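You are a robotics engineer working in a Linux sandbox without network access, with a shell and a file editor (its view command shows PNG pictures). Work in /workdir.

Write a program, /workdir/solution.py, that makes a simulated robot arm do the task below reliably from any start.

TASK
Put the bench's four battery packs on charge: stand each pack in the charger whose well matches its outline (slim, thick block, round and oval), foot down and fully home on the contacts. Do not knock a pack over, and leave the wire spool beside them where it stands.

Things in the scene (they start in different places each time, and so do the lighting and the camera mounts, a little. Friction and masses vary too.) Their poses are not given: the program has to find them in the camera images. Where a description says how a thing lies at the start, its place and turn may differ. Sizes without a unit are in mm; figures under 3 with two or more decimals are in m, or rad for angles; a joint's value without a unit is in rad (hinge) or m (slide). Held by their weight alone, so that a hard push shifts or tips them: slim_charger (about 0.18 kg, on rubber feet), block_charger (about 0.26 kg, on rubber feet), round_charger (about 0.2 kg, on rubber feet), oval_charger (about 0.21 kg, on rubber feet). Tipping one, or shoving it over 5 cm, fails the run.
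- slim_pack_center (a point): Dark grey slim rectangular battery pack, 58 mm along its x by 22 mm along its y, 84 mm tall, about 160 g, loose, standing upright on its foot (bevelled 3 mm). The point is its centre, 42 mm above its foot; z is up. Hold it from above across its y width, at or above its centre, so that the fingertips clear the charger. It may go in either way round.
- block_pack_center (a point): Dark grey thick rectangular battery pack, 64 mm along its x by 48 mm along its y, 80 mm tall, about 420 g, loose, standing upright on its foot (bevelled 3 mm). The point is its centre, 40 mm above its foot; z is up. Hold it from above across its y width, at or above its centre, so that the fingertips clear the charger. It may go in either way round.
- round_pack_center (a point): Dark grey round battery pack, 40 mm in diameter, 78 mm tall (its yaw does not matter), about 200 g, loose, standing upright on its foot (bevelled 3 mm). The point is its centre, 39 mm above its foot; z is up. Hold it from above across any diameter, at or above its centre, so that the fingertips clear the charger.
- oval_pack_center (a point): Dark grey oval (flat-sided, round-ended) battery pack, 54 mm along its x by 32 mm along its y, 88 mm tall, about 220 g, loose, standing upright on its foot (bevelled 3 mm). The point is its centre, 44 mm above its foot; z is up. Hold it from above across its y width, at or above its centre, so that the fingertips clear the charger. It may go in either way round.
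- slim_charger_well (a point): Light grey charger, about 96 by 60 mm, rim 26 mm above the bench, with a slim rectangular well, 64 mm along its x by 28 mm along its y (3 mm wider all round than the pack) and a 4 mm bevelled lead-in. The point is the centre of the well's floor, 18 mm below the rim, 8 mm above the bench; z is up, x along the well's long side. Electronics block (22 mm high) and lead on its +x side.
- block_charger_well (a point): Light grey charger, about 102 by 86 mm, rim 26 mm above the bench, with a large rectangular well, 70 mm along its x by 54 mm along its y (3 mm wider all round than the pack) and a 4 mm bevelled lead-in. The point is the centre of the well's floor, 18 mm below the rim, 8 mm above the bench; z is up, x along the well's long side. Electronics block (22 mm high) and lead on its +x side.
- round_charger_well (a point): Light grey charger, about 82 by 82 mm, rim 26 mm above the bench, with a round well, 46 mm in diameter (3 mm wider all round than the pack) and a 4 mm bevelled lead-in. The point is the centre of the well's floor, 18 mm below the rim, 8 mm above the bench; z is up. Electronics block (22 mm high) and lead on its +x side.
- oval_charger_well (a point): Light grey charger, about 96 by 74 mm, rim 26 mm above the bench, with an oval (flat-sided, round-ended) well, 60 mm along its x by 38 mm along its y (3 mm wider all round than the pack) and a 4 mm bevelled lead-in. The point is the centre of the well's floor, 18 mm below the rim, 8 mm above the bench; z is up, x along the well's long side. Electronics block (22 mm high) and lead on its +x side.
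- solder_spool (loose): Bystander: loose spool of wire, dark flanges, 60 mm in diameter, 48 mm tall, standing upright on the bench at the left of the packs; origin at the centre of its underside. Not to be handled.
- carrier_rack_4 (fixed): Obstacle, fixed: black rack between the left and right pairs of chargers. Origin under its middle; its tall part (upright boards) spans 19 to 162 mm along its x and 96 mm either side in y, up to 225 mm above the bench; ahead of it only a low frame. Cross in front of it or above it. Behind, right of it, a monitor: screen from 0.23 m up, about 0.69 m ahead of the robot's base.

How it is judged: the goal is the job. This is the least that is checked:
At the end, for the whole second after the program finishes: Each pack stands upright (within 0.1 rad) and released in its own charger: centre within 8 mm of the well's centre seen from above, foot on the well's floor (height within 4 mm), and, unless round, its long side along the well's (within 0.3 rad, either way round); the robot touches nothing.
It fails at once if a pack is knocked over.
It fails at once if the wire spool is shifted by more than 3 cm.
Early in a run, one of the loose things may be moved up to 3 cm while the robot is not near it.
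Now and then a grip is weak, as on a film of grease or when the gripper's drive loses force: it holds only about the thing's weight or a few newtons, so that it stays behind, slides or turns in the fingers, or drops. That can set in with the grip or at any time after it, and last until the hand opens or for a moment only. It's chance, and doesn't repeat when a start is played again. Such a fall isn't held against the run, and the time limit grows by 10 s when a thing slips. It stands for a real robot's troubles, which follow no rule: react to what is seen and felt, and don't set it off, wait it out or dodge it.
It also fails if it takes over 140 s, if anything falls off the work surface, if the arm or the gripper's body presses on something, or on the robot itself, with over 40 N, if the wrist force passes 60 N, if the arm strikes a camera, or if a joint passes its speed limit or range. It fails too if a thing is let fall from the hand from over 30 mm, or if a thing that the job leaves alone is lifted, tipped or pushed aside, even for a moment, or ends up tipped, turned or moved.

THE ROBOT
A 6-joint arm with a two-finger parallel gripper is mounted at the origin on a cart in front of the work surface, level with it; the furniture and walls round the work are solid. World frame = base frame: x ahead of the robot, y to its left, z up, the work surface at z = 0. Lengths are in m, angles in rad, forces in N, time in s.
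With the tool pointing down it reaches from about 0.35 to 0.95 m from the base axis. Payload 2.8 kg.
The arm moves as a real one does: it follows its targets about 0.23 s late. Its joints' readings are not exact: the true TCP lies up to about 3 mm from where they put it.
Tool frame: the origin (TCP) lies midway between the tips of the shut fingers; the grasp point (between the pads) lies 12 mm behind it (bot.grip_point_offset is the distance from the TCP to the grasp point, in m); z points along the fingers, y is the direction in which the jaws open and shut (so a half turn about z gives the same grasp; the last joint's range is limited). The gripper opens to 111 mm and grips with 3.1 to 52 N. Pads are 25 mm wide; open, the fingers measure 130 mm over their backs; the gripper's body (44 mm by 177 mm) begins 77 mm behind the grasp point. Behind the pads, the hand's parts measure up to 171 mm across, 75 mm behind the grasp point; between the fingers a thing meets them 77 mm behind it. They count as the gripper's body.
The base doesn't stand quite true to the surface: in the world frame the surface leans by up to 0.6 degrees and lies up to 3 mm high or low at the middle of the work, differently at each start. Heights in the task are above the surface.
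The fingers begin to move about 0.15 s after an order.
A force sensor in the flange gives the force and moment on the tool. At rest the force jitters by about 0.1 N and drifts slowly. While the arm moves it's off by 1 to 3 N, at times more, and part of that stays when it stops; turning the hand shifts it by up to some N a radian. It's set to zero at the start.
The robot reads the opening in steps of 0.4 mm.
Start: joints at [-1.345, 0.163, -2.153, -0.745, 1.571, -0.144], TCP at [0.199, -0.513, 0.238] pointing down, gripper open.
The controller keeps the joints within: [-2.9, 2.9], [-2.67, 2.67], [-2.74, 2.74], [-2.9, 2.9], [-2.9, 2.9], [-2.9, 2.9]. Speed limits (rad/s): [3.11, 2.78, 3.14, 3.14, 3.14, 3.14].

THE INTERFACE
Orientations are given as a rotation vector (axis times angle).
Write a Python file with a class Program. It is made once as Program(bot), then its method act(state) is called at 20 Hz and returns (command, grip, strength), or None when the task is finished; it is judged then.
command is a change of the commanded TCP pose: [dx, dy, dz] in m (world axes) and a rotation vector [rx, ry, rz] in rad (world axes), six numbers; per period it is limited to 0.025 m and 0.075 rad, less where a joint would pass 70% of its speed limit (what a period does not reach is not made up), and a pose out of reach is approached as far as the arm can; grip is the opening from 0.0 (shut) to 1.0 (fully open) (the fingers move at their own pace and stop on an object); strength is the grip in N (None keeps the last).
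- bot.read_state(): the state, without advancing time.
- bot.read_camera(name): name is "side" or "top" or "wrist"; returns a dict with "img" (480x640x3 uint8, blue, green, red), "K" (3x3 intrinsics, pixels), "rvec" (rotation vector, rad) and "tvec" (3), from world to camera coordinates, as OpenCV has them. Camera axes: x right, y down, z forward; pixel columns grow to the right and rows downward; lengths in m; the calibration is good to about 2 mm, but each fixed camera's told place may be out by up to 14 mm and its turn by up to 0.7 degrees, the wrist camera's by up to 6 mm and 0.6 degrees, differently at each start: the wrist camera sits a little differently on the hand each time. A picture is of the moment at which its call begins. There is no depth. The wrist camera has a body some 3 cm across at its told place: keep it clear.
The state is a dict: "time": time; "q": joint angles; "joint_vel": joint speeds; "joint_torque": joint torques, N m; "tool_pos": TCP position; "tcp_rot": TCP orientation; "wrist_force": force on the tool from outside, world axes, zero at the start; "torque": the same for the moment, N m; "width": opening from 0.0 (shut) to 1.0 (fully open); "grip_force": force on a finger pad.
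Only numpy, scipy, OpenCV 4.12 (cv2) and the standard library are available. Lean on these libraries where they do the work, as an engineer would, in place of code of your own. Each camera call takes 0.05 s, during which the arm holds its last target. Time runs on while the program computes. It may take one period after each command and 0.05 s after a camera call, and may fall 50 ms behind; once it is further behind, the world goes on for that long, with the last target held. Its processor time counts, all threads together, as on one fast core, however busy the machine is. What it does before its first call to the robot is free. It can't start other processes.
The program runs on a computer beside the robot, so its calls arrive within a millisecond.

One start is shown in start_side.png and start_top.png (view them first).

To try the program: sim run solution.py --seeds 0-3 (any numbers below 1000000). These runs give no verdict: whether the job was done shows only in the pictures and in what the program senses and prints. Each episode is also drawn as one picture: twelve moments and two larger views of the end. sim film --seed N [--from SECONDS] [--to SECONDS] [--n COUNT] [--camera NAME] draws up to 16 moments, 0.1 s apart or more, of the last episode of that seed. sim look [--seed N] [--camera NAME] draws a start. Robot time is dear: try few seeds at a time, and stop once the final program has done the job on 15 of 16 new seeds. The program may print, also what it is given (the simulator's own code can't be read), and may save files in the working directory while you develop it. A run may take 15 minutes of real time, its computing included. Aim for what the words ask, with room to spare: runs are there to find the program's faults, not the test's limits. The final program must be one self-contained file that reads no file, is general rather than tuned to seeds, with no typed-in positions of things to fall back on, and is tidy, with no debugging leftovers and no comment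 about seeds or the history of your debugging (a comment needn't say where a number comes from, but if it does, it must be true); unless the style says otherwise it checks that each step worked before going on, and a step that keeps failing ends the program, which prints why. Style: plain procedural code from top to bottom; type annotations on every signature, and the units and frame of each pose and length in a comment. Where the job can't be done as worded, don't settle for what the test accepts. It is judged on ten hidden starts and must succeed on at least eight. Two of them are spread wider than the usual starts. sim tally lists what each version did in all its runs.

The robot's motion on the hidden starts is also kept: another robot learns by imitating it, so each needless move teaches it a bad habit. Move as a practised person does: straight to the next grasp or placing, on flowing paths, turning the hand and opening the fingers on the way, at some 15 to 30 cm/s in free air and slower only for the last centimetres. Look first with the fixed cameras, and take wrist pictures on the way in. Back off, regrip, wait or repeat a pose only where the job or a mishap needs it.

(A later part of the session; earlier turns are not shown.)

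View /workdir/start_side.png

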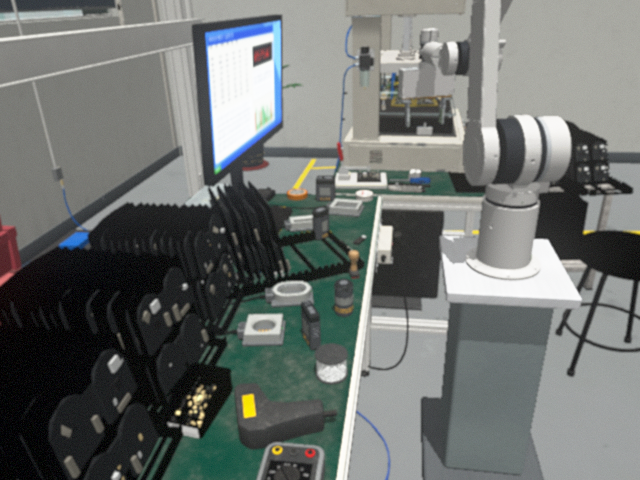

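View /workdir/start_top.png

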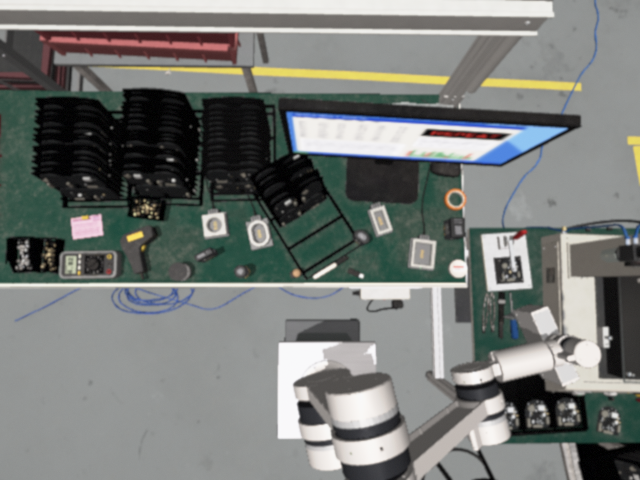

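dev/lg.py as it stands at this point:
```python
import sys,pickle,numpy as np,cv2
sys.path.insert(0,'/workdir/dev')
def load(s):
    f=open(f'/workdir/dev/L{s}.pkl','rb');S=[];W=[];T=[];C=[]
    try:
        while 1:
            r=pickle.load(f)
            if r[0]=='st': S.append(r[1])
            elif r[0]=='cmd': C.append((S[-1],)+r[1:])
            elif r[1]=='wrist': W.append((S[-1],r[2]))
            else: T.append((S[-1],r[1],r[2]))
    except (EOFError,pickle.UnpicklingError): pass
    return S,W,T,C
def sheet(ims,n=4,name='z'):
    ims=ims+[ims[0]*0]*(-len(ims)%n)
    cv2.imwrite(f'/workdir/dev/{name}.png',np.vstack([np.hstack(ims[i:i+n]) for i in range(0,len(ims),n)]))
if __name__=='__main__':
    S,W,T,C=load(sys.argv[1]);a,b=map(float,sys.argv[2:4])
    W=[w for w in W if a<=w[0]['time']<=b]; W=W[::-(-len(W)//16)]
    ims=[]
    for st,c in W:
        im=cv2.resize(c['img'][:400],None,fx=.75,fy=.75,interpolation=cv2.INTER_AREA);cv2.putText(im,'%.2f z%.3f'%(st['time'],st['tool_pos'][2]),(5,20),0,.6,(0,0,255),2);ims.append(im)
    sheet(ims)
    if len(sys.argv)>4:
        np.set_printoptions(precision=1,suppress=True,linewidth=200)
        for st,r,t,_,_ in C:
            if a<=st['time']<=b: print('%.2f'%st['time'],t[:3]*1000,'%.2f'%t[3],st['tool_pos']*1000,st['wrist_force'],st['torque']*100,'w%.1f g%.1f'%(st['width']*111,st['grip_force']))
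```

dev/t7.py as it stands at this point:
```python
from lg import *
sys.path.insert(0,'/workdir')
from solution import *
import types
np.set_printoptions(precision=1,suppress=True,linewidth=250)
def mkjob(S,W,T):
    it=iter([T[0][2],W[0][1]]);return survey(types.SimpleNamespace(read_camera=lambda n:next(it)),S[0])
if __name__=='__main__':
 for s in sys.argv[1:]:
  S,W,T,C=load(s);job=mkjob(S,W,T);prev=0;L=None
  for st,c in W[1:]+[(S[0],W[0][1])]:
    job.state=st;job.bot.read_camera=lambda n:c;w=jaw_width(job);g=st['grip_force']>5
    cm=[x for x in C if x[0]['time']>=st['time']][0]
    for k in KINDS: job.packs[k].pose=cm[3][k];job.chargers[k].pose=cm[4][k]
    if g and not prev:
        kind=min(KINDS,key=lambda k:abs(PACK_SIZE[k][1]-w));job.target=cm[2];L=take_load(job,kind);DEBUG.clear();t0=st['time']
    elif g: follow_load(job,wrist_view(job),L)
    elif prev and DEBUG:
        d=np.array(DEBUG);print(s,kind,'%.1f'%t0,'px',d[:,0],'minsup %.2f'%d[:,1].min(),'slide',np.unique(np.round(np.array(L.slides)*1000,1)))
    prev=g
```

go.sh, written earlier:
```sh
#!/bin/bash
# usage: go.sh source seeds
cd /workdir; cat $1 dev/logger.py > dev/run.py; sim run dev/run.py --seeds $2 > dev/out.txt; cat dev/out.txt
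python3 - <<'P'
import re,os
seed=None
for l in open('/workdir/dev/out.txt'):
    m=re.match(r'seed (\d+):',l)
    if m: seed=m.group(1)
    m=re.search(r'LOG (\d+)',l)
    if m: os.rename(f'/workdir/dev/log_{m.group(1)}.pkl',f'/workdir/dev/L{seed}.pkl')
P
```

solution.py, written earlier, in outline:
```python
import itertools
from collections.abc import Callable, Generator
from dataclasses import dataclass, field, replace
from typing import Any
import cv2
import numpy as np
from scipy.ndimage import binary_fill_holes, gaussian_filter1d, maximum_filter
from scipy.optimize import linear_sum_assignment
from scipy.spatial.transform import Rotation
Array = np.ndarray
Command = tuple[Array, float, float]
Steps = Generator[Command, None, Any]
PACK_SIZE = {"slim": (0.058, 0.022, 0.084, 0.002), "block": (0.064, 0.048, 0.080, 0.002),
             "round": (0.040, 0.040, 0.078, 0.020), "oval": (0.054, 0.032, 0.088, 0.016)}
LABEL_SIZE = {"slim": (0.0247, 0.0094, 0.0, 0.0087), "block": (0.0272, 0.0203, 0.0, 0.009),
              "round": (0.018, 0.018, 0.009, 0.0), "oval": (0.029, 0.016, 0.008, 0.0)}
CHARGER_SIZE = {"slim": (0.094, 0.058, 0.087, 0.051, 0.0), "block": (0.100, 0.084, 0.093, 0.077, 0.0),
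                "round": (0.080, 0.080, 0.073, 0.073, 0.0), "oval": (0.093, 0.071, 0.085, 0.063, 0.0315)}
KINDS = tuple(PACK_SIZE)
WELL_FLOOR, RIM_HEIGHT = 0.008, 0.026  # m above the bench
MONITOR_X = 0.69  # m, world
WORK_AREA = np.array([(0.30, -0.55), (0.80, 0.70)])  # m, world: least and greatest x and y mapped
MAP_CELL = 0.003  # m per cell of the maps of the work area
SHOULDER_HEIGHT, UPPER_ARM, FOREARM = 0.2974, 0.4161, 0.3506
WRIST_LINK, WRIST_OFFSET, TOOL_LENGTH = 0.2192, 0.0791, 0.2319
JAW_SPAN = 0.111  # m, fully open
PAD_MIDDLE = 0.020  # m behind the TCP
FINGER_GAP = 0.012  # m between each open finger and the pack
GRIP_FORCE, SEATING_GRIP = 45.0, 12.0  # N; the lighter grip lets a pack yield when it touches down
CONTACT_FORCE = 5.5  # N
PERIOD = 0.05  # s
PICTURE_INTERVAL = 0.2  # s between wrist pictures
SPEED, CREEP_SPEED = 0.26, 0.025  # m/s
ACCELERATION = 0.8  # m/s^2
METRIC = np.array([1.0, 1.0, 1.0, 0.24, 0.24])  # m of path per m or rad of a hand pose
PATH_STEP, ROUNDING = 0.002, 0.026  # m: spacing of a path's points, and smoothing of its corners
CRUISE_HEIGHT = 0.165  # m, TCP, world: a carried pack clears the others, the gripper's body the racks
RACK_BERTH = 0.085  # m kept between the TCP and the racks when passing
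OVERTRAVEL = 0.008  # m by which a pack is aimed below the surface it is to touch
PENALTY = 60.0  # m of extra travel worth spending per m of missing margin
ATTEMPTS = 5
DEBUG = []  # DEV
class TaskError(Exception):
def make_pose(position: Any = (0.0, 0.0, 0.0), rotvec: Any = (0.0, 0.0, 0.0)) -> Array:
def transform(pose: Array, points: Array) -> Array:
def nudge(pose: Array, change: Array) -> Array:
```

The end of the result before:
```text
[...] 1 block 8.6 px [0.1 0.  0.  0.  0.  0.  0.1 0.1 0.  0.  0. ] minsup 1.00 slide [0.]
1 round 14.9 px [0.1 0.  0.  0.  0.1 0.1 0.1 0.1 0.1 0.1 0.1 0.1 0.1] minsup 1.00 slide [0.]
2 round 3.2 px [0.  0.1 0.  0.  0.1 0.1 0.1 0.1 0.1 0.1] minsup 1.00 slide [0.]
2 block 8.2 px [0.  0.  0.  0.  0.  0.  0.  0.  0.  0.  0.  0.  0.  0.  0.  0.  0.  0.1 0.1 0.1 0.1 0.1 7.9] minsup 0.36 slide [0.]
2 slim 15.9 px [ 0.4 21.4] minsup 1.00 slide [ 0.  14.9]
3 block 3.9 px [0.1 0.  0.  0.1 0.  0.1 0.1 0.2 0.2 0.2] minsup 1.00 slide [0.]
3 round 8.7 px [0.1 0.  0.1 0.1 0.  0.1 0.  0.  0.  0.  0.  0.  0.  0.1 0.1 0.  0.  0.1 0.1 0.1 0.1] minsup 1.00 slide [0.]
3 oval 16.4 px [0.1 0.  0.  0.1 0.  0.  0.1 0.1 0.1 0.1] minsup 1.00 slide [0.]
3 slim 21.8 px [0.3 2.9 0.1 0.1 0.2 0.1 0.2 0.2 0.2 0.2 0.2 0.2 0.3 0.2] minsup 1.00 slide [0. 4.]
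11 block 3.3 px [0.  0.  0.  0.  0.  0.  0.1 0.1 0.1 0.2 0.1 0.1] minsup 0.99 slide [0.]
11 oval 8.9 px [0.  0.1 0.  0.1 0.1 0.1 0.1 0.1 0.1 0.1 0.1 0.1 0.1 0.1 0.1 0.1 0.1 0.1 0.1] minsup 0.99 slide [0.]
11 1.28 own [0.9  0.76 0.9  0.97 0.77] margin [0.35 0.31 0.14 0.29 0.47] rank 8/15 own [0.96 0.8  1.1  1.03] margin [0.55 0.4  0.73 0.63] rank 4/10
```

```bash
cd /workdir; dev/go.sh solution.py 0-4
```

```text
seed 0: ran (31.74 s, 0.34 s of it while the program computed)
  peaks (forces smoothed over 0.04 s; joint_speed as a share of its limit): {'wrist_N': 23.59, 'joint_speed': 0.39}
  printed:
    LOG 2007
    round [ 0.411 -0.337  0.041 -0.677  0.   ] [ 0.54   0.452  0.049 -0.154  0.   ] 1.18
        waited 0.00
      gripped 3.04 w39.1 f45.3 [ 1.  -0.4  2.2] z 0.0009
        waited 0.40
      touch 8.54 [ 1.3  0.3 -2.5] [-13.1  -8.4  14.8] slide 0.0
      seated? [ 0.4 -0.7 -1.1] 1.0 1.0
    slim [0.46  0.158 0.045 0.524 0.15 ] [ 0.574  0.309  0.053 -0.262  0.15 ] 0.78
        waited 0.00
      gripped 12.29 w22.0 f45.0 [0.4 0.1 2. ] z 0.0043
        waited 0.30
      touch 15.54 [ 1.1  0.1 -3.2] [-15.9  -7.2  16.4] slide 0.0
      seated? [ 0.4  0.4 -1.1] 1.0 1.0
    block [ 0.384  0.331  0.048 -0.     0.   ] [ 0.424 -0.236  0.056 -0.     0.   ] 0.76
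        waited 0.00
      gripped 18.54 w47.9 f45.0 [0.7 0.2 2. ] z 0.0074
      touch 22.89 [-0.2 -1.4  0.7] [-17.5   6.5  20. ] slide 0.0
        waited 0.40
      seated? [-0.  -1.7  0.1] 1.0 0.69
    oval [ 0.509 -0.089  0.053 -0.262  0.   ] [ 0.519 -0.356  0.061  0.262  0.   ] 0.48
        waited 0.10
      gripped 26.04 w32.3 f45.0 [ 0.8 -0.7  2.2] z 0.0058
      touch 29.29 [-0.2 -1.9  0.2] [-17.2  -3.2  11.5] slide 0.0
        waited 0.40
      seated? [ 1.7 -1.8  0.5] 1.0 0.96
        waited 0.00
    All four packs are on charge.
seed 1: ran (27.08 s, 0.53 s of it while the program computed)
  peaks (forces smoothed over 0.04 s; joint_speed as a share of its limit): {'wrist_N': 22.74, 'joint_speed': 0.39}
  printed:
    LOG 2010
    oval [ 0.477 -0.397  0.046 -0.524  0.   ] [ 0.496 -0.292  0.054  0.262  0.   ] 0.62
        waited 0.00
      gripped 3.43 w31.9 f45.0 [ 0.9 -0.7  2.1] z 0.0029
        waited 0.00
      touch 5.73 [ 0.7 -1.1 -1.3] [-4.3 13.7 22.2] slide 0.0
      seated? [ 2.  -0.5 -0.4] 1.0 0.84
    block [ 0.413 -0.236  0.045  1.047  0.   ] [ 0.544 -0.129  0.053  0.262  0.   ] 0.5
        waited 0.00
      gripped 8.68 w47.9 f45.0 [ 1.  -0.3  2.2] z 0.003
      touch 11.28 [-0.  -0.8  1.3] [-4.3 10.2 10.1] slide 0.0
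        waited 0.00
      seated? [ 0.7 -0.5  0.4] 1.0 1.0
    round [0.391 0.207 0.044 0.163 0.   ] [0.535 0.299 0.052 0.163 0.   ] 0.54
        waited 0.00
      gripped 14.93 w39.1 f45.3 [ 0.5 -0.3  2.5] z 0.0009
        waited 0.40
      touch 17.88 [ 2.1  0.7 -1.8] [ 0.7  7.1 10. ] slide 0.0
      seated? [ 4.1  1.8 -0.9] 1.0 1.0
    slim [ 0.437  0.307  0.045 -1.309  0.   ] [ 0.522  0.45   0.053 -0.262  0.   ] 0.68
        waited 0.00
      gripped 21.38 w22.0 f44.8 [ 0.6 -0.1  1.8] z 0.002
      touch 24.63 [1.5 1.  0.4] [-1.7  2.6 11.1] slide 0.0
        waited 0.35
      seated? [ 1.7  2.4 -0.2] 0.98 1.0
        waited 0.00
    All four packs are on charge.
seed 2: ran (31.94 s, 0.39 s of it while the program computed)
  peaks (forces smoothed over 0.04 s; joint_speed as a share of its limit): {'wrist_N': 23.48, 'joint_speed': 0.39}
  printed:
    LOG 2012
    round [ 0.375 -0.244  0.041 -0.677  0.   ] [ 0.567 -0.337  0.049 -0.677  0.   ] 0.64
        waited 0.00
      gripped 3.29 w39.1 f45.3 [ 0.7 -1.1  2.6] z -0.002
        waited 0.00
      touch 5.99 [-0.1 -0.3 -0.9] [-1.8  2.1  5.2] slide 0.0
      seated? [ 1.4 -1.3  0.1] 1.0 1.0
    block [ 0.452 -0.287  0.04   0.262  0.   ] [0.439 0.521 0.048 0.262 0.   ] 1.08
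        waited 0.00
      gripped 9.19 w47.9 f45.0 [ 0.6 -0.6  1.7] z -0.0008
      touch 14.49 [-0.4  0.6  1.7] [-8.7 -9.1 19.2] slide 0.0
        waited 0.40
      seated? [-0.7  0.9  0.9] 1.0 1.0
    slim [0.523 0.322 0.043 1.047 0.   ] [ 0.43   0.232  0.051 -0.     0.   ] 0.56
        waited 0.00
      gripped 17.79 w22.0 f45.0 [ 0.8 -0.2  2.1] z 0.0035
        waited 0.00
      touch 20.49 [ 0.8 -0.5 -0.2] [ 0.   1.6 10.9] slide 0.0
      seated? [ 0.7 -0.5 -0.9] 1.0 0.72
    oval [0.506 0.422 0.05  1.571 0.   ] [ 0.501 -0.139  0.058  0.262  0.   ] 1.09
        waited 0.30
      gripped 24.54 w31.9 f45.0 [1.6 0.9 2.7] z 0.0049
      touch 28.69 [1.6 0.7 4.2] [-8.1  4.9 16. ] slide 0.0
        waited 0.00
      seated? [-0.  0.  0.] 0.0 1.0
    oval pack: not seated, looking for it
        waited 0.00
      seated? [-0.1 -3.6  0.2] 0.49 1.0
        waited 0.00
    All four packs are on charge.
seed 3: ran (33.07 s, 0.57 s of it while the program computed)
  peaks (forces smoothed over 0.04 s; joint_speed as a share of its limit): {'wrist_N': 24.71, 'joint_speed': 0.38}
  printed:
    LOG 2013
    block [ 0.39  -0.276  0.042  0.785  0.   ] [ 0.502 -0.429  0.05  -0.     0.   ] 0.87
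        waited 0.00
      gripped 4.17 w47.9 f45.0 [ 0.9 -1.5  2.8] z -0.001
      touch 8.92 [ 2.6 -1.5  2.5] [-12.6   8.5  20.3] slide 0.0
        waited 1.10
      seated? [ 2.9 -2.6  0.8] 1.0 1.0
    round [ 0.44  -0.33   0.041  0.066  0.   ] [0.482 0.435 0.049 0.066 0.   ] 0.88
        waited 0.00
      gripped 11.87 w39.1 f45.3 [ 0.6 -1.   2.1] z -0.0016
      touch 16.57 [-0.8 -0.9  1.5] [-4.4 -2.1  4.2] slide 0.0
        waited 0.00
      seated? [-0.2  0.2  1.2] 1.0 1.0
    oval [0.42  0.26  0.044 1.571 0.   ] [0.513 0.328 0.052 0.262 0.   ] 0.76
        waited 0.00
      gripped 20.37 w31.9 f45.0 [0.7 0.  1.9] z 0.0014
        waited 0.40
      touch 23.67 [ 1.3  1.1 -2.4] [-8.7 -6.2 17.5] slide 0.0
      seated? [-0.5  1.4 -2. ] 1.0 0.78
    slim [ 0.44   0.146  0.045 -0.785  0.   ] [ 0.551 -0.196  0.053  0.262  0.   ] 0.78
        waited 0.05
      gripped 27.27 w22.0 f45.0 [1.  0.2 2.2] z 0.0016
      touch 30.62 [ 0.  -0.6  2.7] [-10.   -0.4  21.7] slide 0.0
        waited 0.00
      seated? [-1.  -0.8  0.7] 1.0 0.66
        waited 0.00
    All four packs are on charge.
seed 4: ran (33.48 s, 0.43 s of it while the program computed)
  peaks (forces smoothed over 0.04 s; joint_speed as a share of its limit): {'wrist_N': 24.6, 'joint_speed': 0.38}
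  printed:
    LOG 2050
    round [ 0.384 -0.343  0.041 -0.677  0.   ] [ 0.427  0.194  0.049 -0.154  0.   ] 0.9
        waited 0.00
      gripped 3.03 w39.5 f45.2 [ 1.2 -0.1  2.4] z 0.0026
        waited 0.00
      touch 6.98 [ 1.2 -0.3 -1.9] [ 2.3 -5.  21.8] slide 0.0
      seated? [ 1.7 -0.1  0. ] 1.0 1.0
    oval [0.515 0.293 0.049 0.524 0.   ] [ 0.519 -0.187  0.057 -0.     0.   ] 0.7
        waited 0.05
      gripped 10.08 w31.9 f44.9 [-0.1 -0.4  1.7] z 0.0051
        waited 0.30
      touch 14.23 [ 0.5 -0.8 -1.2] [-0.6  3.5 19.2] slide 0.0
      seated? [ 1.4  0.5 -1. ] 1.0 0.76
    block [ 0.383 -0.233  0.046 -1.309  0.   ] [ 0.532  0.417  0.054 -0.     0.   ] 1.1
        waited 0.00
      gripped 17.58 w47.9 f45.0 [ 0.6 -0.9  2.4] z 0.0061
      touch 22.58 [0.8 1.1 0.2] [-3.4 -9.  15.5] slide 0.0
        waited 0.45
      seated? [ 1.8  2.  -0.9] 1.0 1.0
    slim [ 0.427  0.418  0.05  -1.309  0.   ] [ 0.503 -0.305  0.058  0.262  0.   ] 1.16
        waited 0.00
      gripped 25.93 w22.0 f44.7 [0.5 0.2 2. ] z 0.0058
      touch 31.03 [ 0.8 -1.1  3.8] [-0.2  3.6 22.3] slide 0.0
        waited 0.35
      seated? [-0.8 -1.5  1.4] 1.0 1.0
        waited 0.00
    All four packs are on charge.
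seed 0 drawn, picture: /workdir/pics/film_27_0.png
seed 1 drawn, picture: /workdir/pics/film_27_1.png
seed 2 drawn, picture: /workdir/pics/film_27_2.png
seed 3 drawn, picture: /workdir/pics/film_27_3.png
seed 4 drawn, picture: /workdir/pics/film_27_4.png
5 run
```

```bash
cd /workdir; python3 dev/lg.py 2 27.5 31.5; cp dev/z.png dev/z2.png; python3 dev/lg.py 3 6 9.3 p | cut -c1-75
```

View /workdir/dev/z2.png

View /workdir/dev/z.png

View /workdir/pics/film_27_0.png

```text
6.07 [ 456.8 -363.2  164.5] -0.44 [ 441.7 -334.3  165.2] [-1.2 -1.2 -4.6] [
6.12 [ 459.6 -367.1  164.4] -0.46 [ 444.3 -337.9  165. ] [-1.4 -0.1 -5. ] [
6.17 [ 465.2 -374.9  164.1] -0.49 [ 447.1 -341.8  164.9] [-2.  -0.4 -4.6] [
6.27 [ 468.  -378.8  163.9] -0.51 [ 453.2 -350.1  165. ] [-1.8  1.5 -5.3] [
6.32 [ 470.7 -382.7  163.7] -0.53 [ 455.8 -353.8  164.7] [-2.4  1.3 -6.1] [
6.37 [ 476.2 -390.2  162.9] -0.57 [ 458.5 -357.5  164.5] [-2.1  2.  -5.7] [
6.47 [ 478.8 -393.9  162.2] -0.59 [ 464.6 -365.8  164.5] [-0.6 -0.4 -5.4] [
6.52 [ 481.4 -397.5  161.4] -0.61 [ 467.2 -369.4  164.1] [-2.5  0.3 -5.9] [
6.57 [ 486.2 -404.1  158.6] -0.65 [ 469.8 -373.1  163.9] [-1.7  1.5 -4.8] [
6.67 [ 488.5 -407.1  156.5] -0.67 [ 475.7 -381.1  163.3] [-0.5  0.9 -4.9] [
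6.72 [ 490.5 -409.9  153.7] -0.69 [ 478.2 -384.4  162.6] [-1.4  1.2 -5.5] [
6.77 [ 494.1 -414.4  145.2] -0.73 [ 480.7 -387.9  161.8] [-0.3  1.9 -4.7] [
6.87 [ 495.4 -416.1  138.6] -0.74 [ 486.1 -395.   159.4] [-0.5 -0.3 -5.8] [
6.92 [ 496.4 -417.1  130.9] -0.74 [ 488.2 -397.8  157.4] [-0.  -0.2 -4.5] [
6.97 [ 497.4 -417.8  111.3] -0.70 [ 489.9 -400.2  154.4] [-0.6  1.4 -4.5] [
7.07 [ 497.7 -417.8   99.3] -0.66 [ 492.7 -404.   144.7] [-0.4 -0.2 -4.4] [
7.12 [ 497.8 -417.6   89.5] -0.63 [ 494.3 -406.6  139.6] [ 0.5  0.6 -5.8] [
7.17 [ 498.2 -417.3   75.4] -0.57 [ 495.9 -409.2  133.5] [-1.2 -0.9 -4.6] [
7.27 [ 498.4 -417.1   75.4] -0.54 [ 497.6 -411.5  115.4] [-1.  -0.3 -5.9] [
7.32 [ 498.5 -417.    75.3] -0.51 [ 497.8 -411.8  105.7] [-1.8 -0.2 -5.3] [
7.37 [ 498.8 -416.6   75.2] -0.45 [ 498.2 -412.3   97.1] [-0.3  0.1 -5. ] [
7.47 [ 499.  -416.5   75.1] -0.41 [ 498.4 -412.4   83.4] [-0.3  0.7 -5.7] [
7.52 [ 499.4 -416.5   75.1] -0.38 [ 498.4 -412.4   79.4] [-0.1  0.5 -7.5] [
7.57 [ 500.3 -416.5   75. ] -0.32 [ 498.6 -412.6   77.2] [-0.5 -0.4 -6.1] [
7.67 [ 500.6 -416.5   74.9] -0.29 [ 499.  -413.1   75.8] [-1.4  0.  -4.3] [
7.72 [ 501.  -416.5   74.9] -0.26 [ 499.2 -413.2   75.6] [-1.5 -0.4 -4.9] [
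7.77 [ 501.6 -416.4   74.8] -0.20 [ 499.2 -413.3   75.4] [-1.7 -0.2 -5.3] [
7.87 [ 502.  -416.3   74.7] -0.16 [ 499.1 -413.1   74.6] [-1.6 -0.7 -4.4] [
7.92 [ 502.3 -416.3   74.7] -0.13 [ 499.  -413.    74.2] [-2.  -0.2 -4.5] [
7.97 [ 503.  -416.3   74.6] -0.07 [ 498.9 -413.    73.8] [-1.8  0.3 -4.8] [
8.07 [ 503.4 -416.3   74.6] -0.04 [ 498.8 -412.8   73.2] [-2.   0.3 -5.2] [
8.12 [ 503.7 -416.3   74.6] -0.01 [ 499.  -413.1   73.2] [-1.8 -0.8 -4.5] [
8.17 [ 504.1 -416.2   74.5] 0.04 [ 499.4 -413.5   73.4] [-1.9 -0.5 -5.7] [-
8.27 [ 504.2 -416.2   74.5] 0.05 [ 499.9 -414.1   73.6] [-2.2  0.4 -4.3] [-
8.32 [ 504.3 -416.2   74.5] 0.06 [ 500.2 -414.3   73.6] [-2.2 -0.6 -4.6] [-
8.37 [ 504.2 -416.    66.5] 0.06 [ 500.3 -414.5   73.6] [-2.4 -0.4 -4.5] [0
8.47 [ 504.2 -416.    62. ] 0.07 [ 500.7 -414.8   73.7] [-2.4  0.1 -5.1] [ 
8.52 [ 504.2 -416.    58.5] 0.07 [ 500.7 -414.9   73.5] [-1.6  0.2 -4.9] [ 
8.57 [ 504.2 -416.    53.5] 0.07 [ 501.  -415.1   72.6] [-1.7  0.9 -5.5] [ 
8.67 [ 504.2 -416.    52. ] 0.07 [ 502.2 -416.4   67.9] [-2.3  0.1 -3.9] [-
8.72 [ 504.2 -416.    50.8] 0.07 [ 502.3 -416.2   64.1] [-2.5  0.1 -5.8] [ 
8.77 [ 504.2 -416.    49.5] 0.07 [ 502.5 -415.8   60.3] [-2.6  0.6 -5.5] [1
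8.82 [ 504.1 -416.    48.3] 0.07 [ 502.7 -415.5   57. ] [-2.1 -0.1 -5.9] [ 
8.87 [ 504.1 -416.    47. ] 0.07 [ 502.9 -415.4   54.4] [-3.1 -0.3 -6.2] [ 
8.92 [ 504.1 -416.    53. ] 0.07 [ 503.4 -415.7   53. ] [-12.6   8.5  20.3]
8.97 [ 504.1 -416.    53. ] 0.07 [ 504.4 -416.6   52.8] [-11.4   9.1  20.2]
9.02 [ 504.1 -416.    53. ] 0.07 [ 504.9 -417.    52.5] [-10.5   9.7  21. ]
9.07 [ 504.1 -416.    53. ] 0.07 [ 505.  -417.    52.4] [-10.2   9.2  19.1]
9.12 [ 504.1 -416.    53. ] 0.07 [ 505.  -417.    52.4] [-10.6   8.1  19.2]
9.17 [ 504.1 -416.    53. ] 0.07 [ 505.  -416.9   52.3] [-1.5 -0.3  0.8] [-
9.22 [ 504.1 -416.    53. ] 0.07 [ 505.  -416.9   52.3] [-2.6  0.  -0.1] [-
9.27 [ 504.1 -416.    55. ] 0.07 [ 505.  -416.9   52.2] [-2.9 -0.2 -0.3] [-
```

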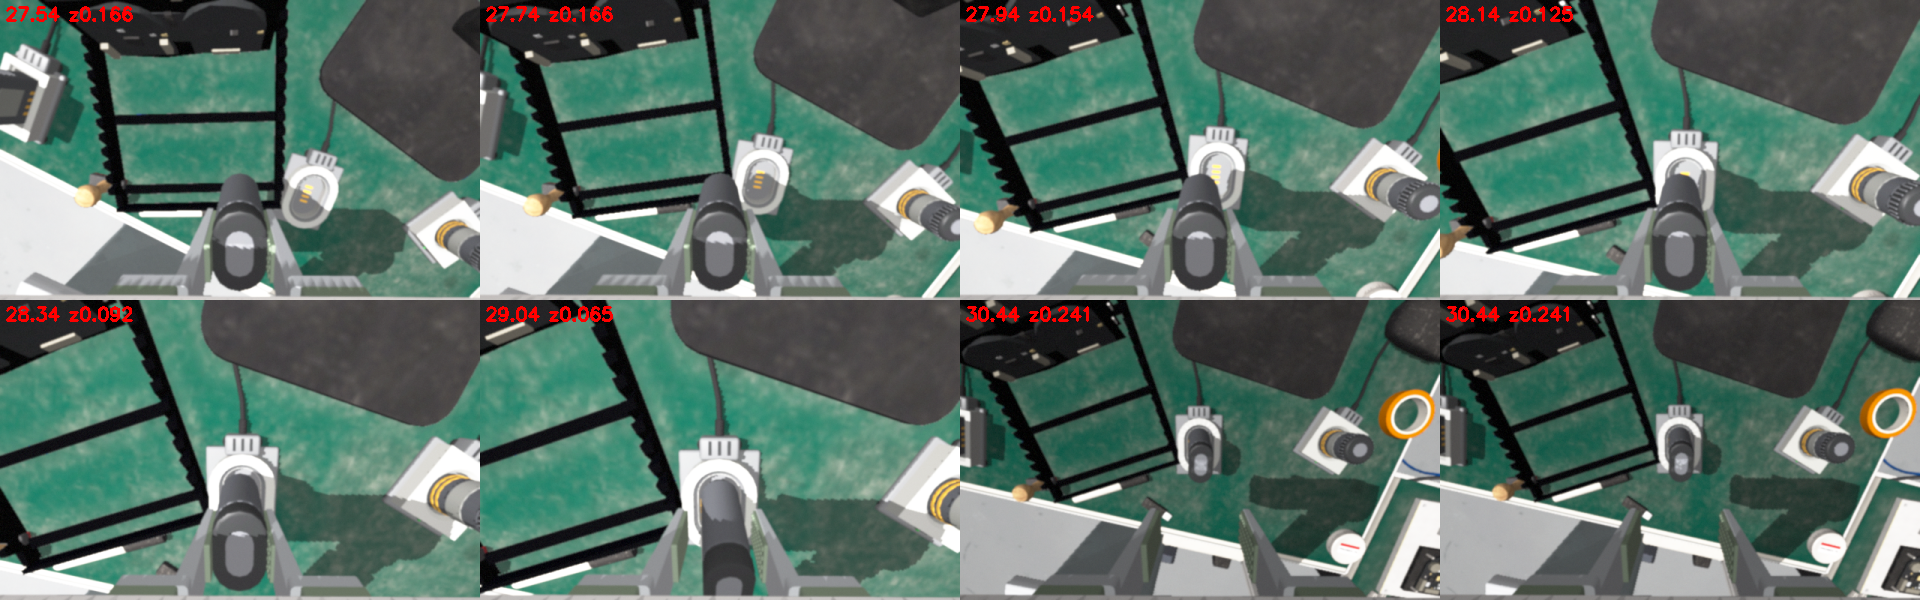

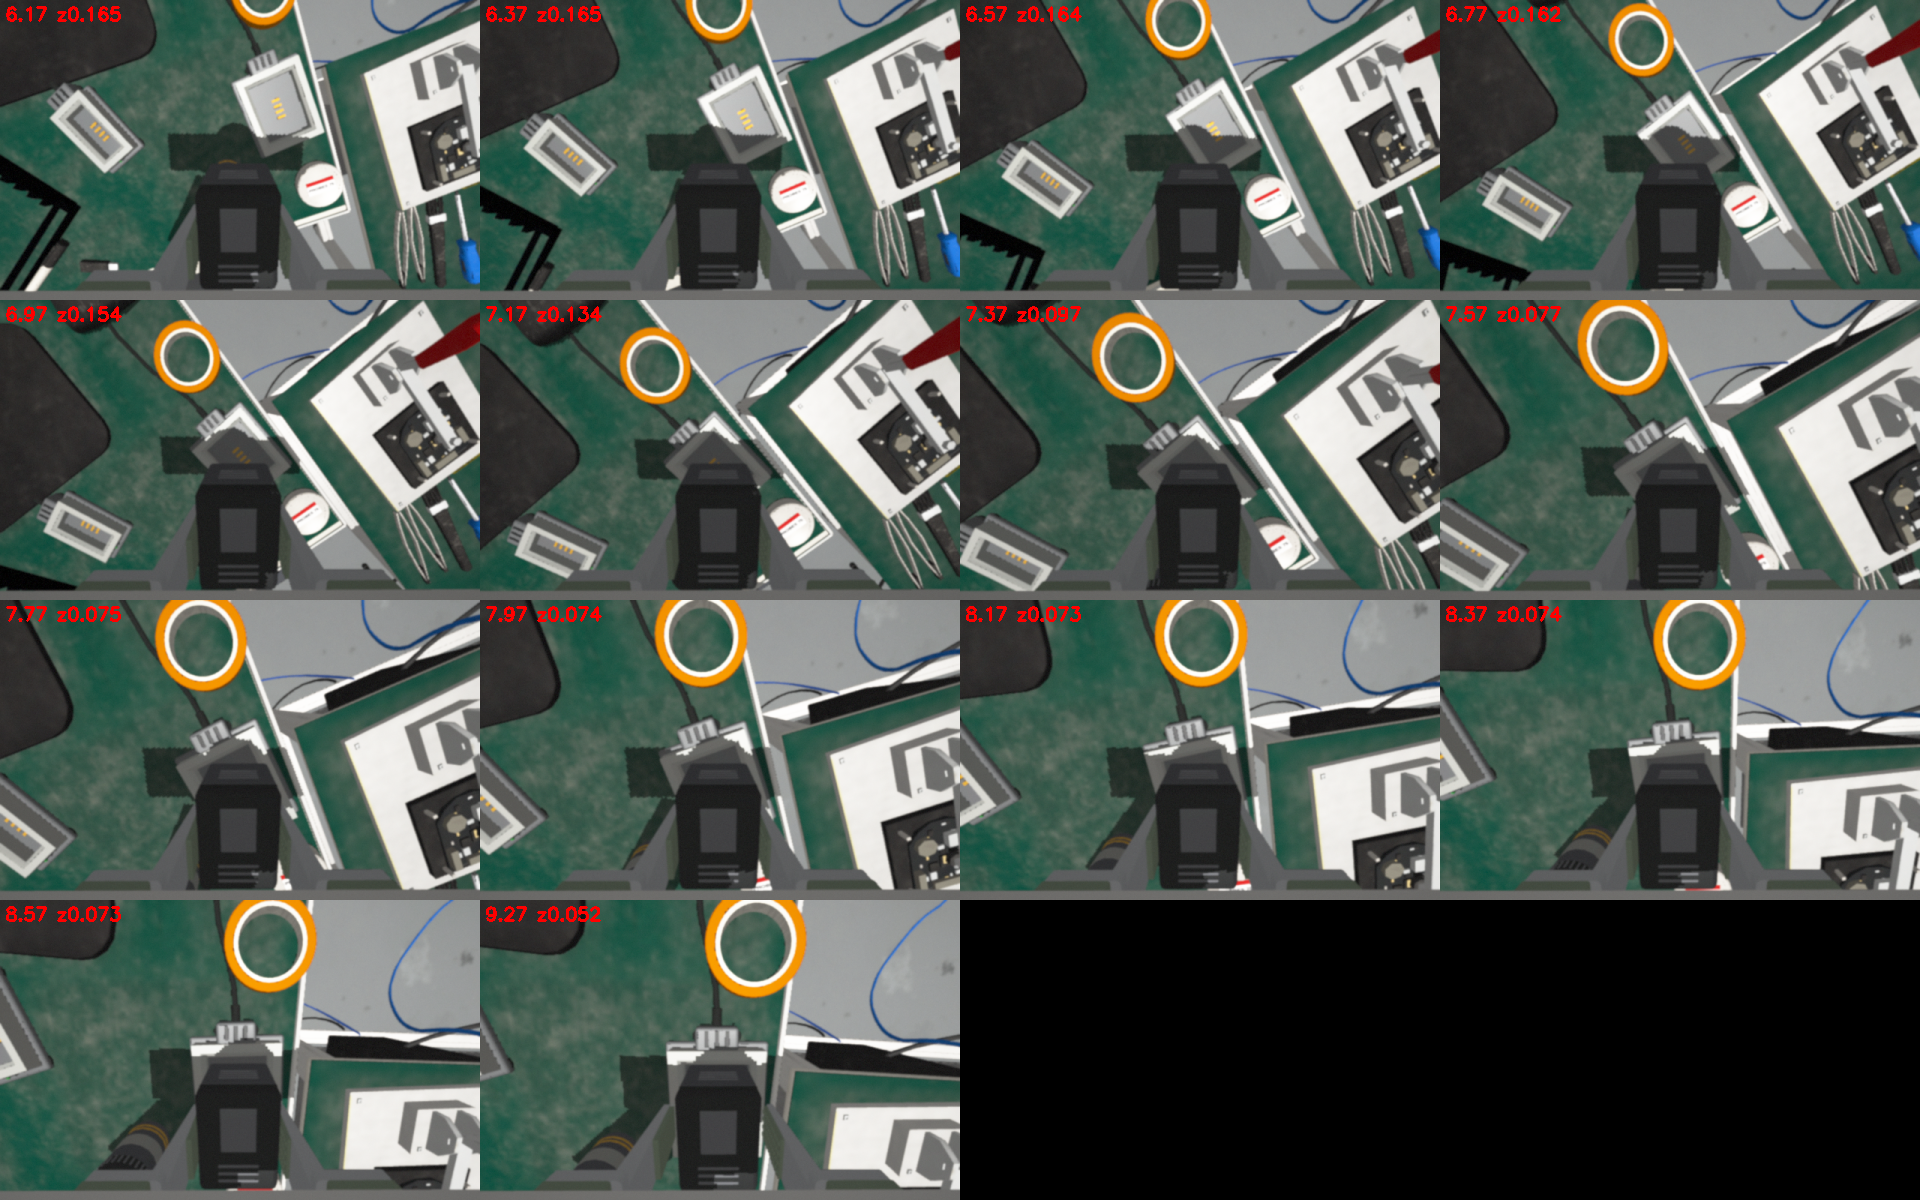

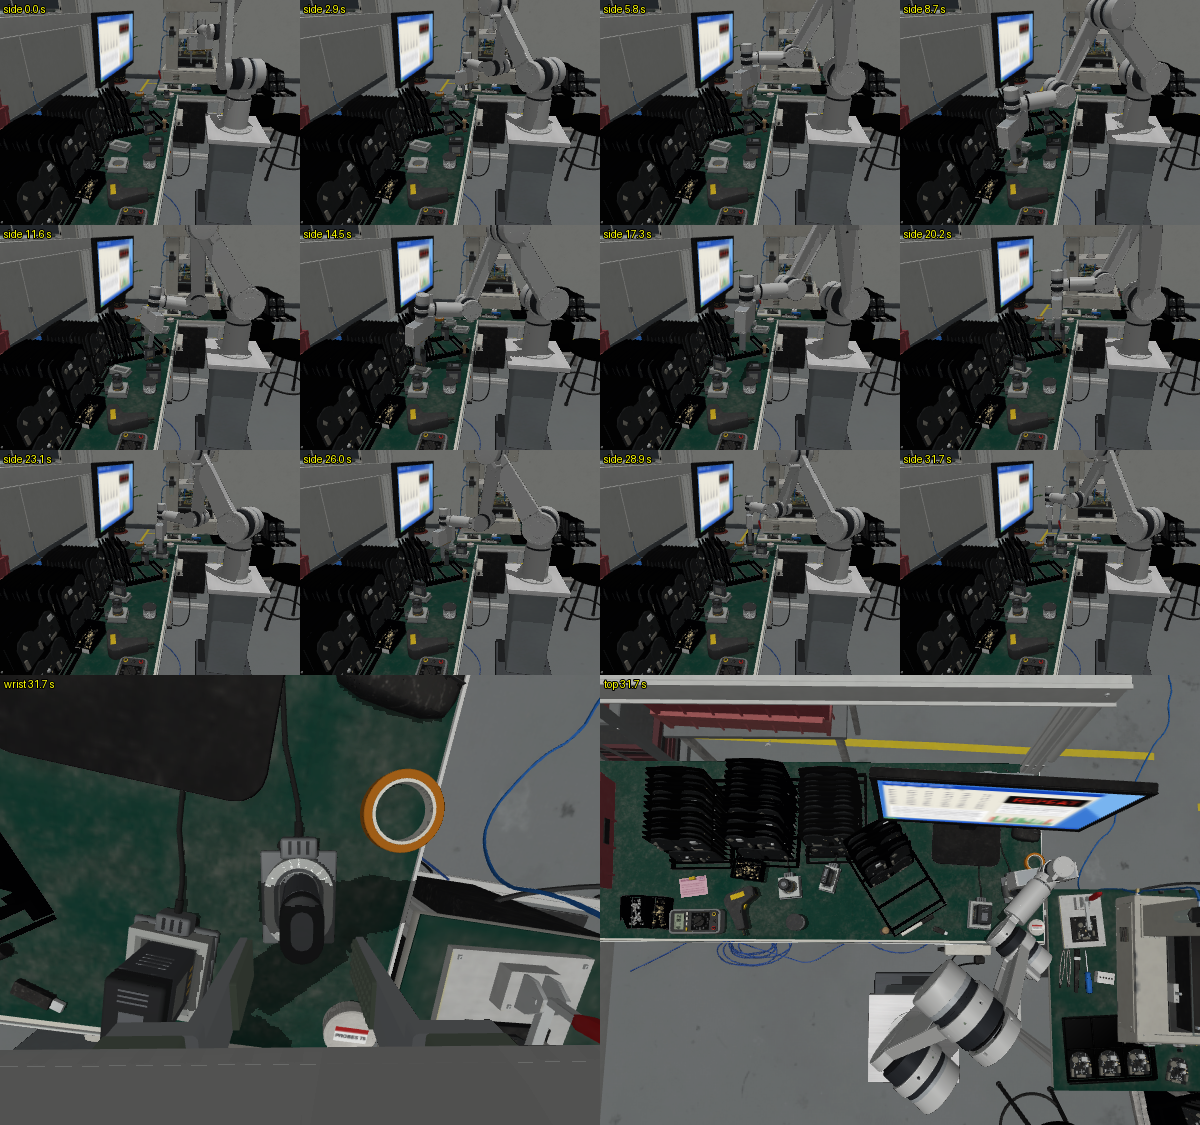

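```bash
cd /workdir; python3 dev/lg.py 2 28.4 29.3 p; sim film --seed 2 --from 28.4 --to 29.9 --n 16 --camera wrist
cat > dev/t10.py <<'E'
# replay every acquisition opportunity; compare with the final fix
from t7 import *
import solution as A
rec=[];fo=A.fit_outline;se=A.search
def f2(*a): r=fo(*a);rec.append(r);return r
def s2(*a): r=se(*a);rec.append(r);return r
A.fit_outline=f2;A.search=s2
good=[];bad=[];wrong=[]
for s in sys.argv[1:]:
  S,W,T,C=load(s);job=mkjob(S,W,T);prev=0;L=None
  grip={};rel={}
  for a,b in zip(C,C[1:]):
    k=min(KINDS,key=lambda k:abs(PACK_SIZE[k][1]-b[0]['width']*JAW_SPAN))
    if b[0]['grip_force']>5>=a[0]['grip_force']: grip.setdefault(k,(b[0]['time'],b[3][k]));last=k
    if a[0]['grip_force']>5>=b[0]['grip_force']: rel[last]=(a[0]['time'],a[4][last])
  for st,c in W[1:]:
    job.state=st;job.bot.read_camera=lambda n:c;w=jaw_width(job);g=st['grip_force']>5
    cm=[x for x in C if x[0]['time']>=st['time']][0];v=wrist_view(job)
    if g and not prev:
        kind=min(KINDS,key=lambda k:abs(PACK_SIZE[k][1]-w));job.target=cm[2];p=job.packs[kind].pose;job.packs[kind].pose=cm[3][kind];L=take_load(job,kind);job.packs[kind].pose=p
    if g: follow_load(job,v,L)
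    prev=g
    for nm,things,tr in (('pack',job.packs,grip),('chg',job.chargers,rel)):
      for k,th in things.items():
        if k not in tr or st['time']>tr[k][0]-.5 or (nm=='pack' and st['tool_pos'][2]<.08): continue
        t=replace(th);rec.clear();observe(v,t)
        if not rec: continue
        f=rec[-1];d=apart(f.pose[:3,3],tr[k][1][:3,3]);dy=wrap(heading(f.pose)-heading(tr[k][1]),th.shape.period) if th.shape.period else 0
        ok=d<.007 and abs(dy)<.12;row=(s,nm,k,round(st['time'],1),'sc %.2f sup %.2f sight %.2f d %.0f dy %.2f dist %.2f'%(rec[1][0],f.support,f.sight,d*1000,dy,apart(v.camera[:3,3],f.pose[:3,3])))
        (good if ok else bad).append((t.seen>0,rec[1][0],f.support,f.sight))
        if not ok and t.seen>0: print('BAD',*row)
        if ok and f.sight>.8 and len(good)%4==0:
            for k2,o in things.items():
                if k2!=k:
                    t=replace(o,pose=f.pose);rec.clear();a=acquire(v,t,f.pose,.05,np.pi/2) if acquire.__code__.co_argcount>4 else acquire(v,t,f.pose[:3,3],.05);wrong.append((a,rec[1][0],rec[-1].support,rec[-1].sight))
                    if a: print('WRONGKIND',k2,'sc %.2f sup %.2f'%wrong[-1][1:3],'on',*row)
for n,x in (('good',good),('bad',bad),('wrong',wrong)):
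    x=np.array(x);print(n,len(x),x[:,0].sum(),'score/sight',np.percentile(x[:,1]/np.maximum(x[:,3],.1),[2,10,25,50,90,98])*100,'sup',np.percentile(x[:,2],[2,10,25,50,90,98])*100)
E
OMP_NUM_THREADS=1 python3 dev/t10.py 0 1 2 3 4
```

```text
28.44 [ 503.6 -137.2   62.8] 0.25 [ 505.8 -134.9   80.5] [ 0.8  2.8 -3.3] [-1.7 -1.2  1.3] w31.9 g45.0
28.49 [ 503.6 -137.2   61.5] 0.25 [ 505.5 -134.8   75.7] [-0.9  3.7 -3.2] [-2.6  0.3 -1.2] w31.9 g12.0
28.54 [ 503.6 -137.1   60.3] 0.25 [ 505.4 -134.8   72.2] [ 0.   3.3 -2.4] [-0.1 -0.3 -0.3] w31.9 g12.0
28.59 [ 503.6 -137.1   59. ] 0.25 [ 505.2 -135.3   69.6] [-0.4  2.6 -3.5] [-1.1 -1.4  0.2] w31.9 g12.0
28.64 [ 503.6 -137.1   57.8] 0.25 [ 505.  -135.8   67.6] [ 0.4  2.5 -2.1] [-2.2  0.6  0.9] w31.9 g12.0
28.69 [ 503.6 -137.1   66.3] 0.25 [ 505.2 -136.4   66.3] [-8.1  4.9 16. ] [ 80.5 165.9  12.9] w31.9 g12.0
28.74 [ 503.6 -137.1   66.3] 0.25 [ 505.7 -137.1   65.6] [-10.5   4.5  21.1] [ 56.9 206.3  12.2] w32.3 g12.1
28.79 [ 503.6 -137.1   66.3] 0.25 [ 505.9 -137.4   64.8] [-10.3   5.9  21.8] [ 92.1 197.1  15.8] w32.3 g12.1
28.84 [ 503.6 -137.1   66.3] 0.25 [ 505.7 -137.4   64.5] [-9.5  6.  20. ] [ 98.9 185.6  16.5] w32.3 g12.1
28.89 [ 503.6 -137.1   66.3] 0.25 [ 505.7 -137.4   64.5] [-9.7  6.1 18.9] [ 93.3 185.9  16.7] w32.3 g12.1
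28.94 [ 503.6 -137.1   66.3] 0.25 [ 505.8 -137.5   64.6] [-0.1  3.   1. ] [-4.2 -4.8 -0.3] w34.7 g0.0
28.99 [ 503.6 -137.1   66.3] 0.25 [ 505.6 -137.4   64.7] [-0.2  2.9  1. ] [-3.4 -0.5  0.7] w39.9 g0.0
29.04 [ 503.6 -137.1   68.3] 0.25 [ 505.1 -137.2   64.8] [-0.8  2.3  0.2] [-2.   0.4 -0.2] w45.5 g0.0
29.14 [ 503.6 -137.1   72.2] 0.25 [ 505.  -137.1   65.9] [ 0.1  1.6 -0.3] [ -6.6 -13.7   1.9] w54.3 g0.4
29.19 [ 503.6 -137.1   78.2] 0.25 [ 504.6 -137.2   66.4] [-0.5  1.5  0.6] [-2.3 -0.3 -0.2] w55.5 g0.0
29.24 [ 503.6 -137.1   86.2] 0.25 [ 504.  -137.3   66.7] [-1.3  1.6  0.7] [-2.1  0.8 -0.4] w55.9 g0.0
29.29 [ 503.6 -137.1   96.2] 0.25 [ 503.4 -137.3   67.5] [-1.4  2.2 -0.6] [-2.  -0.5 -1.6] w55.9 g0.0
picture: /workdir/pics/part_0_2.png
BAD 0 chg slim 14.3 sc 0.51 sup 0.61 sight 0.56 d 11 dy 0.02 dist 0.05
BAD 0 chg slim 14.5 sc 0.53 sup 0.68 sight 0.57 d 12 dy 0.03 dist 0.05
BAD 1 chg block 8.7 sc 0.51 sup 0.97 sight 0.39 d 11 dy -1.57 dist 0.09
BAD 1 chg block 8.9 sc 0.51 sup 1.00 sight 0.38 d 11 dy -1.57 dist 0.09
BAD 1 chg block 9.1 sc 0.52 sup 0.91 sight 0.41 d 11 dy -1.57 dist 0.09
BAD 1 pack slim 19.1 sc 0.57 sup 0.61 sight 0.61 d 3 dy 0.19 dist 0.18
BAD 1 chg slim 23.6 sc 0.68 sup 0.78 sight 0.79 d 12 dy 0.01 dist 0.06
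BAD 1 chg slim 23.8 sc 0.67 sup 0.78 sight 0.70 d 12 dy -0.00 dist 0.06
BAD 1 chg slim 24.0 sc 0.66 sup 0.75 sight 0.67 d 12 dy -0.00 dist 0.07
BAD 1 chg slim 24.2 sc 0.63 sup 0.76 sight 0.65 d 12 dy -0.00 dist 0.07
BAD 2 pack oval 12.0 sc 0.67 sup 0.64 sight 0.80 d 9 dy -0.05 dist 0.21
WRONGKIND block sc 0.85 sup 0.93 on 3 pack round 1.7 sc 0.99 sup 0.86 sight 1.00 d 2 dy 0.00 dist 0.21
WRONGKIND block sc 0.69 sup 0.80 on 3 pack round 2.1 sc 1.01 sup 0.82 sight 1.00 d 1 dy 0.00 dist 0.12
BAD 3 chg block 2.5 sc 0.63 sup 0.71 sight 0.70 d 12 dy 1.57 dist 0.12
BAD 4 chg slim 1.6 sc 1.10 sup 0.87 sight 1.00 d 16 dy 0.00 dist 0.23
BAD 4 chg slim 1.8 sc 1.06 sup 0.87 sight 1.00 d 16 dy 0.00 dist 0.17
BAD 4 chg slim 2.0 sc 1.08 sup 0.88 sight 1.00 d 16 dy 0.00 dist 0.13
BAD 4 chg slim 2.2 sc 1.09 sup 0.87 sight 1.00 d 16 dy 0.00 dist 0.11
BAD 4 chg slim 2.4 sc 1.11 sup 0.88 sight 1.00 d 17 dy 0.00 dist 0.11
BAD 4 chg slim 3.0 sc 1.14 sup 0.87 sight 1.00 d 17 dy 0.00 dist 0.11
BAD 4 chg slim 3.2 sc 1.14 sup 0.87 sight 1.00 d 17 dy 0.00 dist 0.11
BAD 4 chg slim 3.4 sc 1.14 sup 0.88 sight 1.00 d 17 dy 0.00 dist 0.11
BAD 4 chg slim 3.6 sc 1.11 sup 0.88 sight 1.00 d 17 dy 0.00 dist 0.11
BAD 4 chg slim 3.8 sc 1.08 sup 0.88 sight 1.00 d 17 dy 0.00 dist 0.10
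BAD 4 chg slim 4.0 sc 1.03 sup 0.87 sight 1.00 d 17 dy 0.00 dist 0.08
good 708 680.0 score/sight [ 76.1  87.8  93.9 101.3 117.  126.2] sup [57.7 71.2 77.8 83.6 92.8 98.7]
bad 46 23.0 score/sight [ 43.4  57.8  75.9  94.1 114.7 131.9] sup [ 5.  15.1 39.8 58.6 88.2 97.3]
wrong 414 2.0 score/sight [32.8 38.7 45.  56.1 73.3 85.6] sup [13.9 21.  28.6 38.7 48.8 56.8]
```

View /workdir/pics/part_0_2.png

```bash
cd /workdir; cat > dev/t11.py <<'E'
from t7 import *
ims=[]
for s,t,k in ((0,14.5,'slim'),(1,23.6,'slim'),(1,24.2,'slim'),(3,2.5,'block')):
  S,W,T,C=load(s);job=mkjob(S,W,T);st,c=min(W,key=lambda w:abs(w[0]['time']-t));job.state=st;job.bot.read_camera=lambda n:c
  cm=[x for x in C if x[0]['time']>=st['time']][0];v=wrist_view(job);th=job.chargers[k]
  if st['grip_force']>5:
    job.packs[k].pose=tool_pose(st)@make_pose((0,0,.044),(np.pi,0,0));job.target=cm[2];follow_load(job,v,take_load(job,k))
  observe(v,th);im=cv2.resize(v.image*(1+v.clear[...,None])//2 if 0 else v.image,None,fx=3,fy=3,interpolation=cv2.INTER_CUBIC)
  for p,col in((th.pose,(0,0,255)),(cm[4][k],(255,0,0))):
    U=project(v,transform(p,silhouette(v,th.shape,p)[0]))*3+1
    for u in U: cv2.circle(im,tuple(u.round().astype(int).tolist()),1,col,-1)
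  ims.append(cv2.getRectSubPix(im,(480,480),tuple(U.mean(0))))
sheet(ims)
E
python3 dev/t11.py
```

View /workdir/dev/z.png

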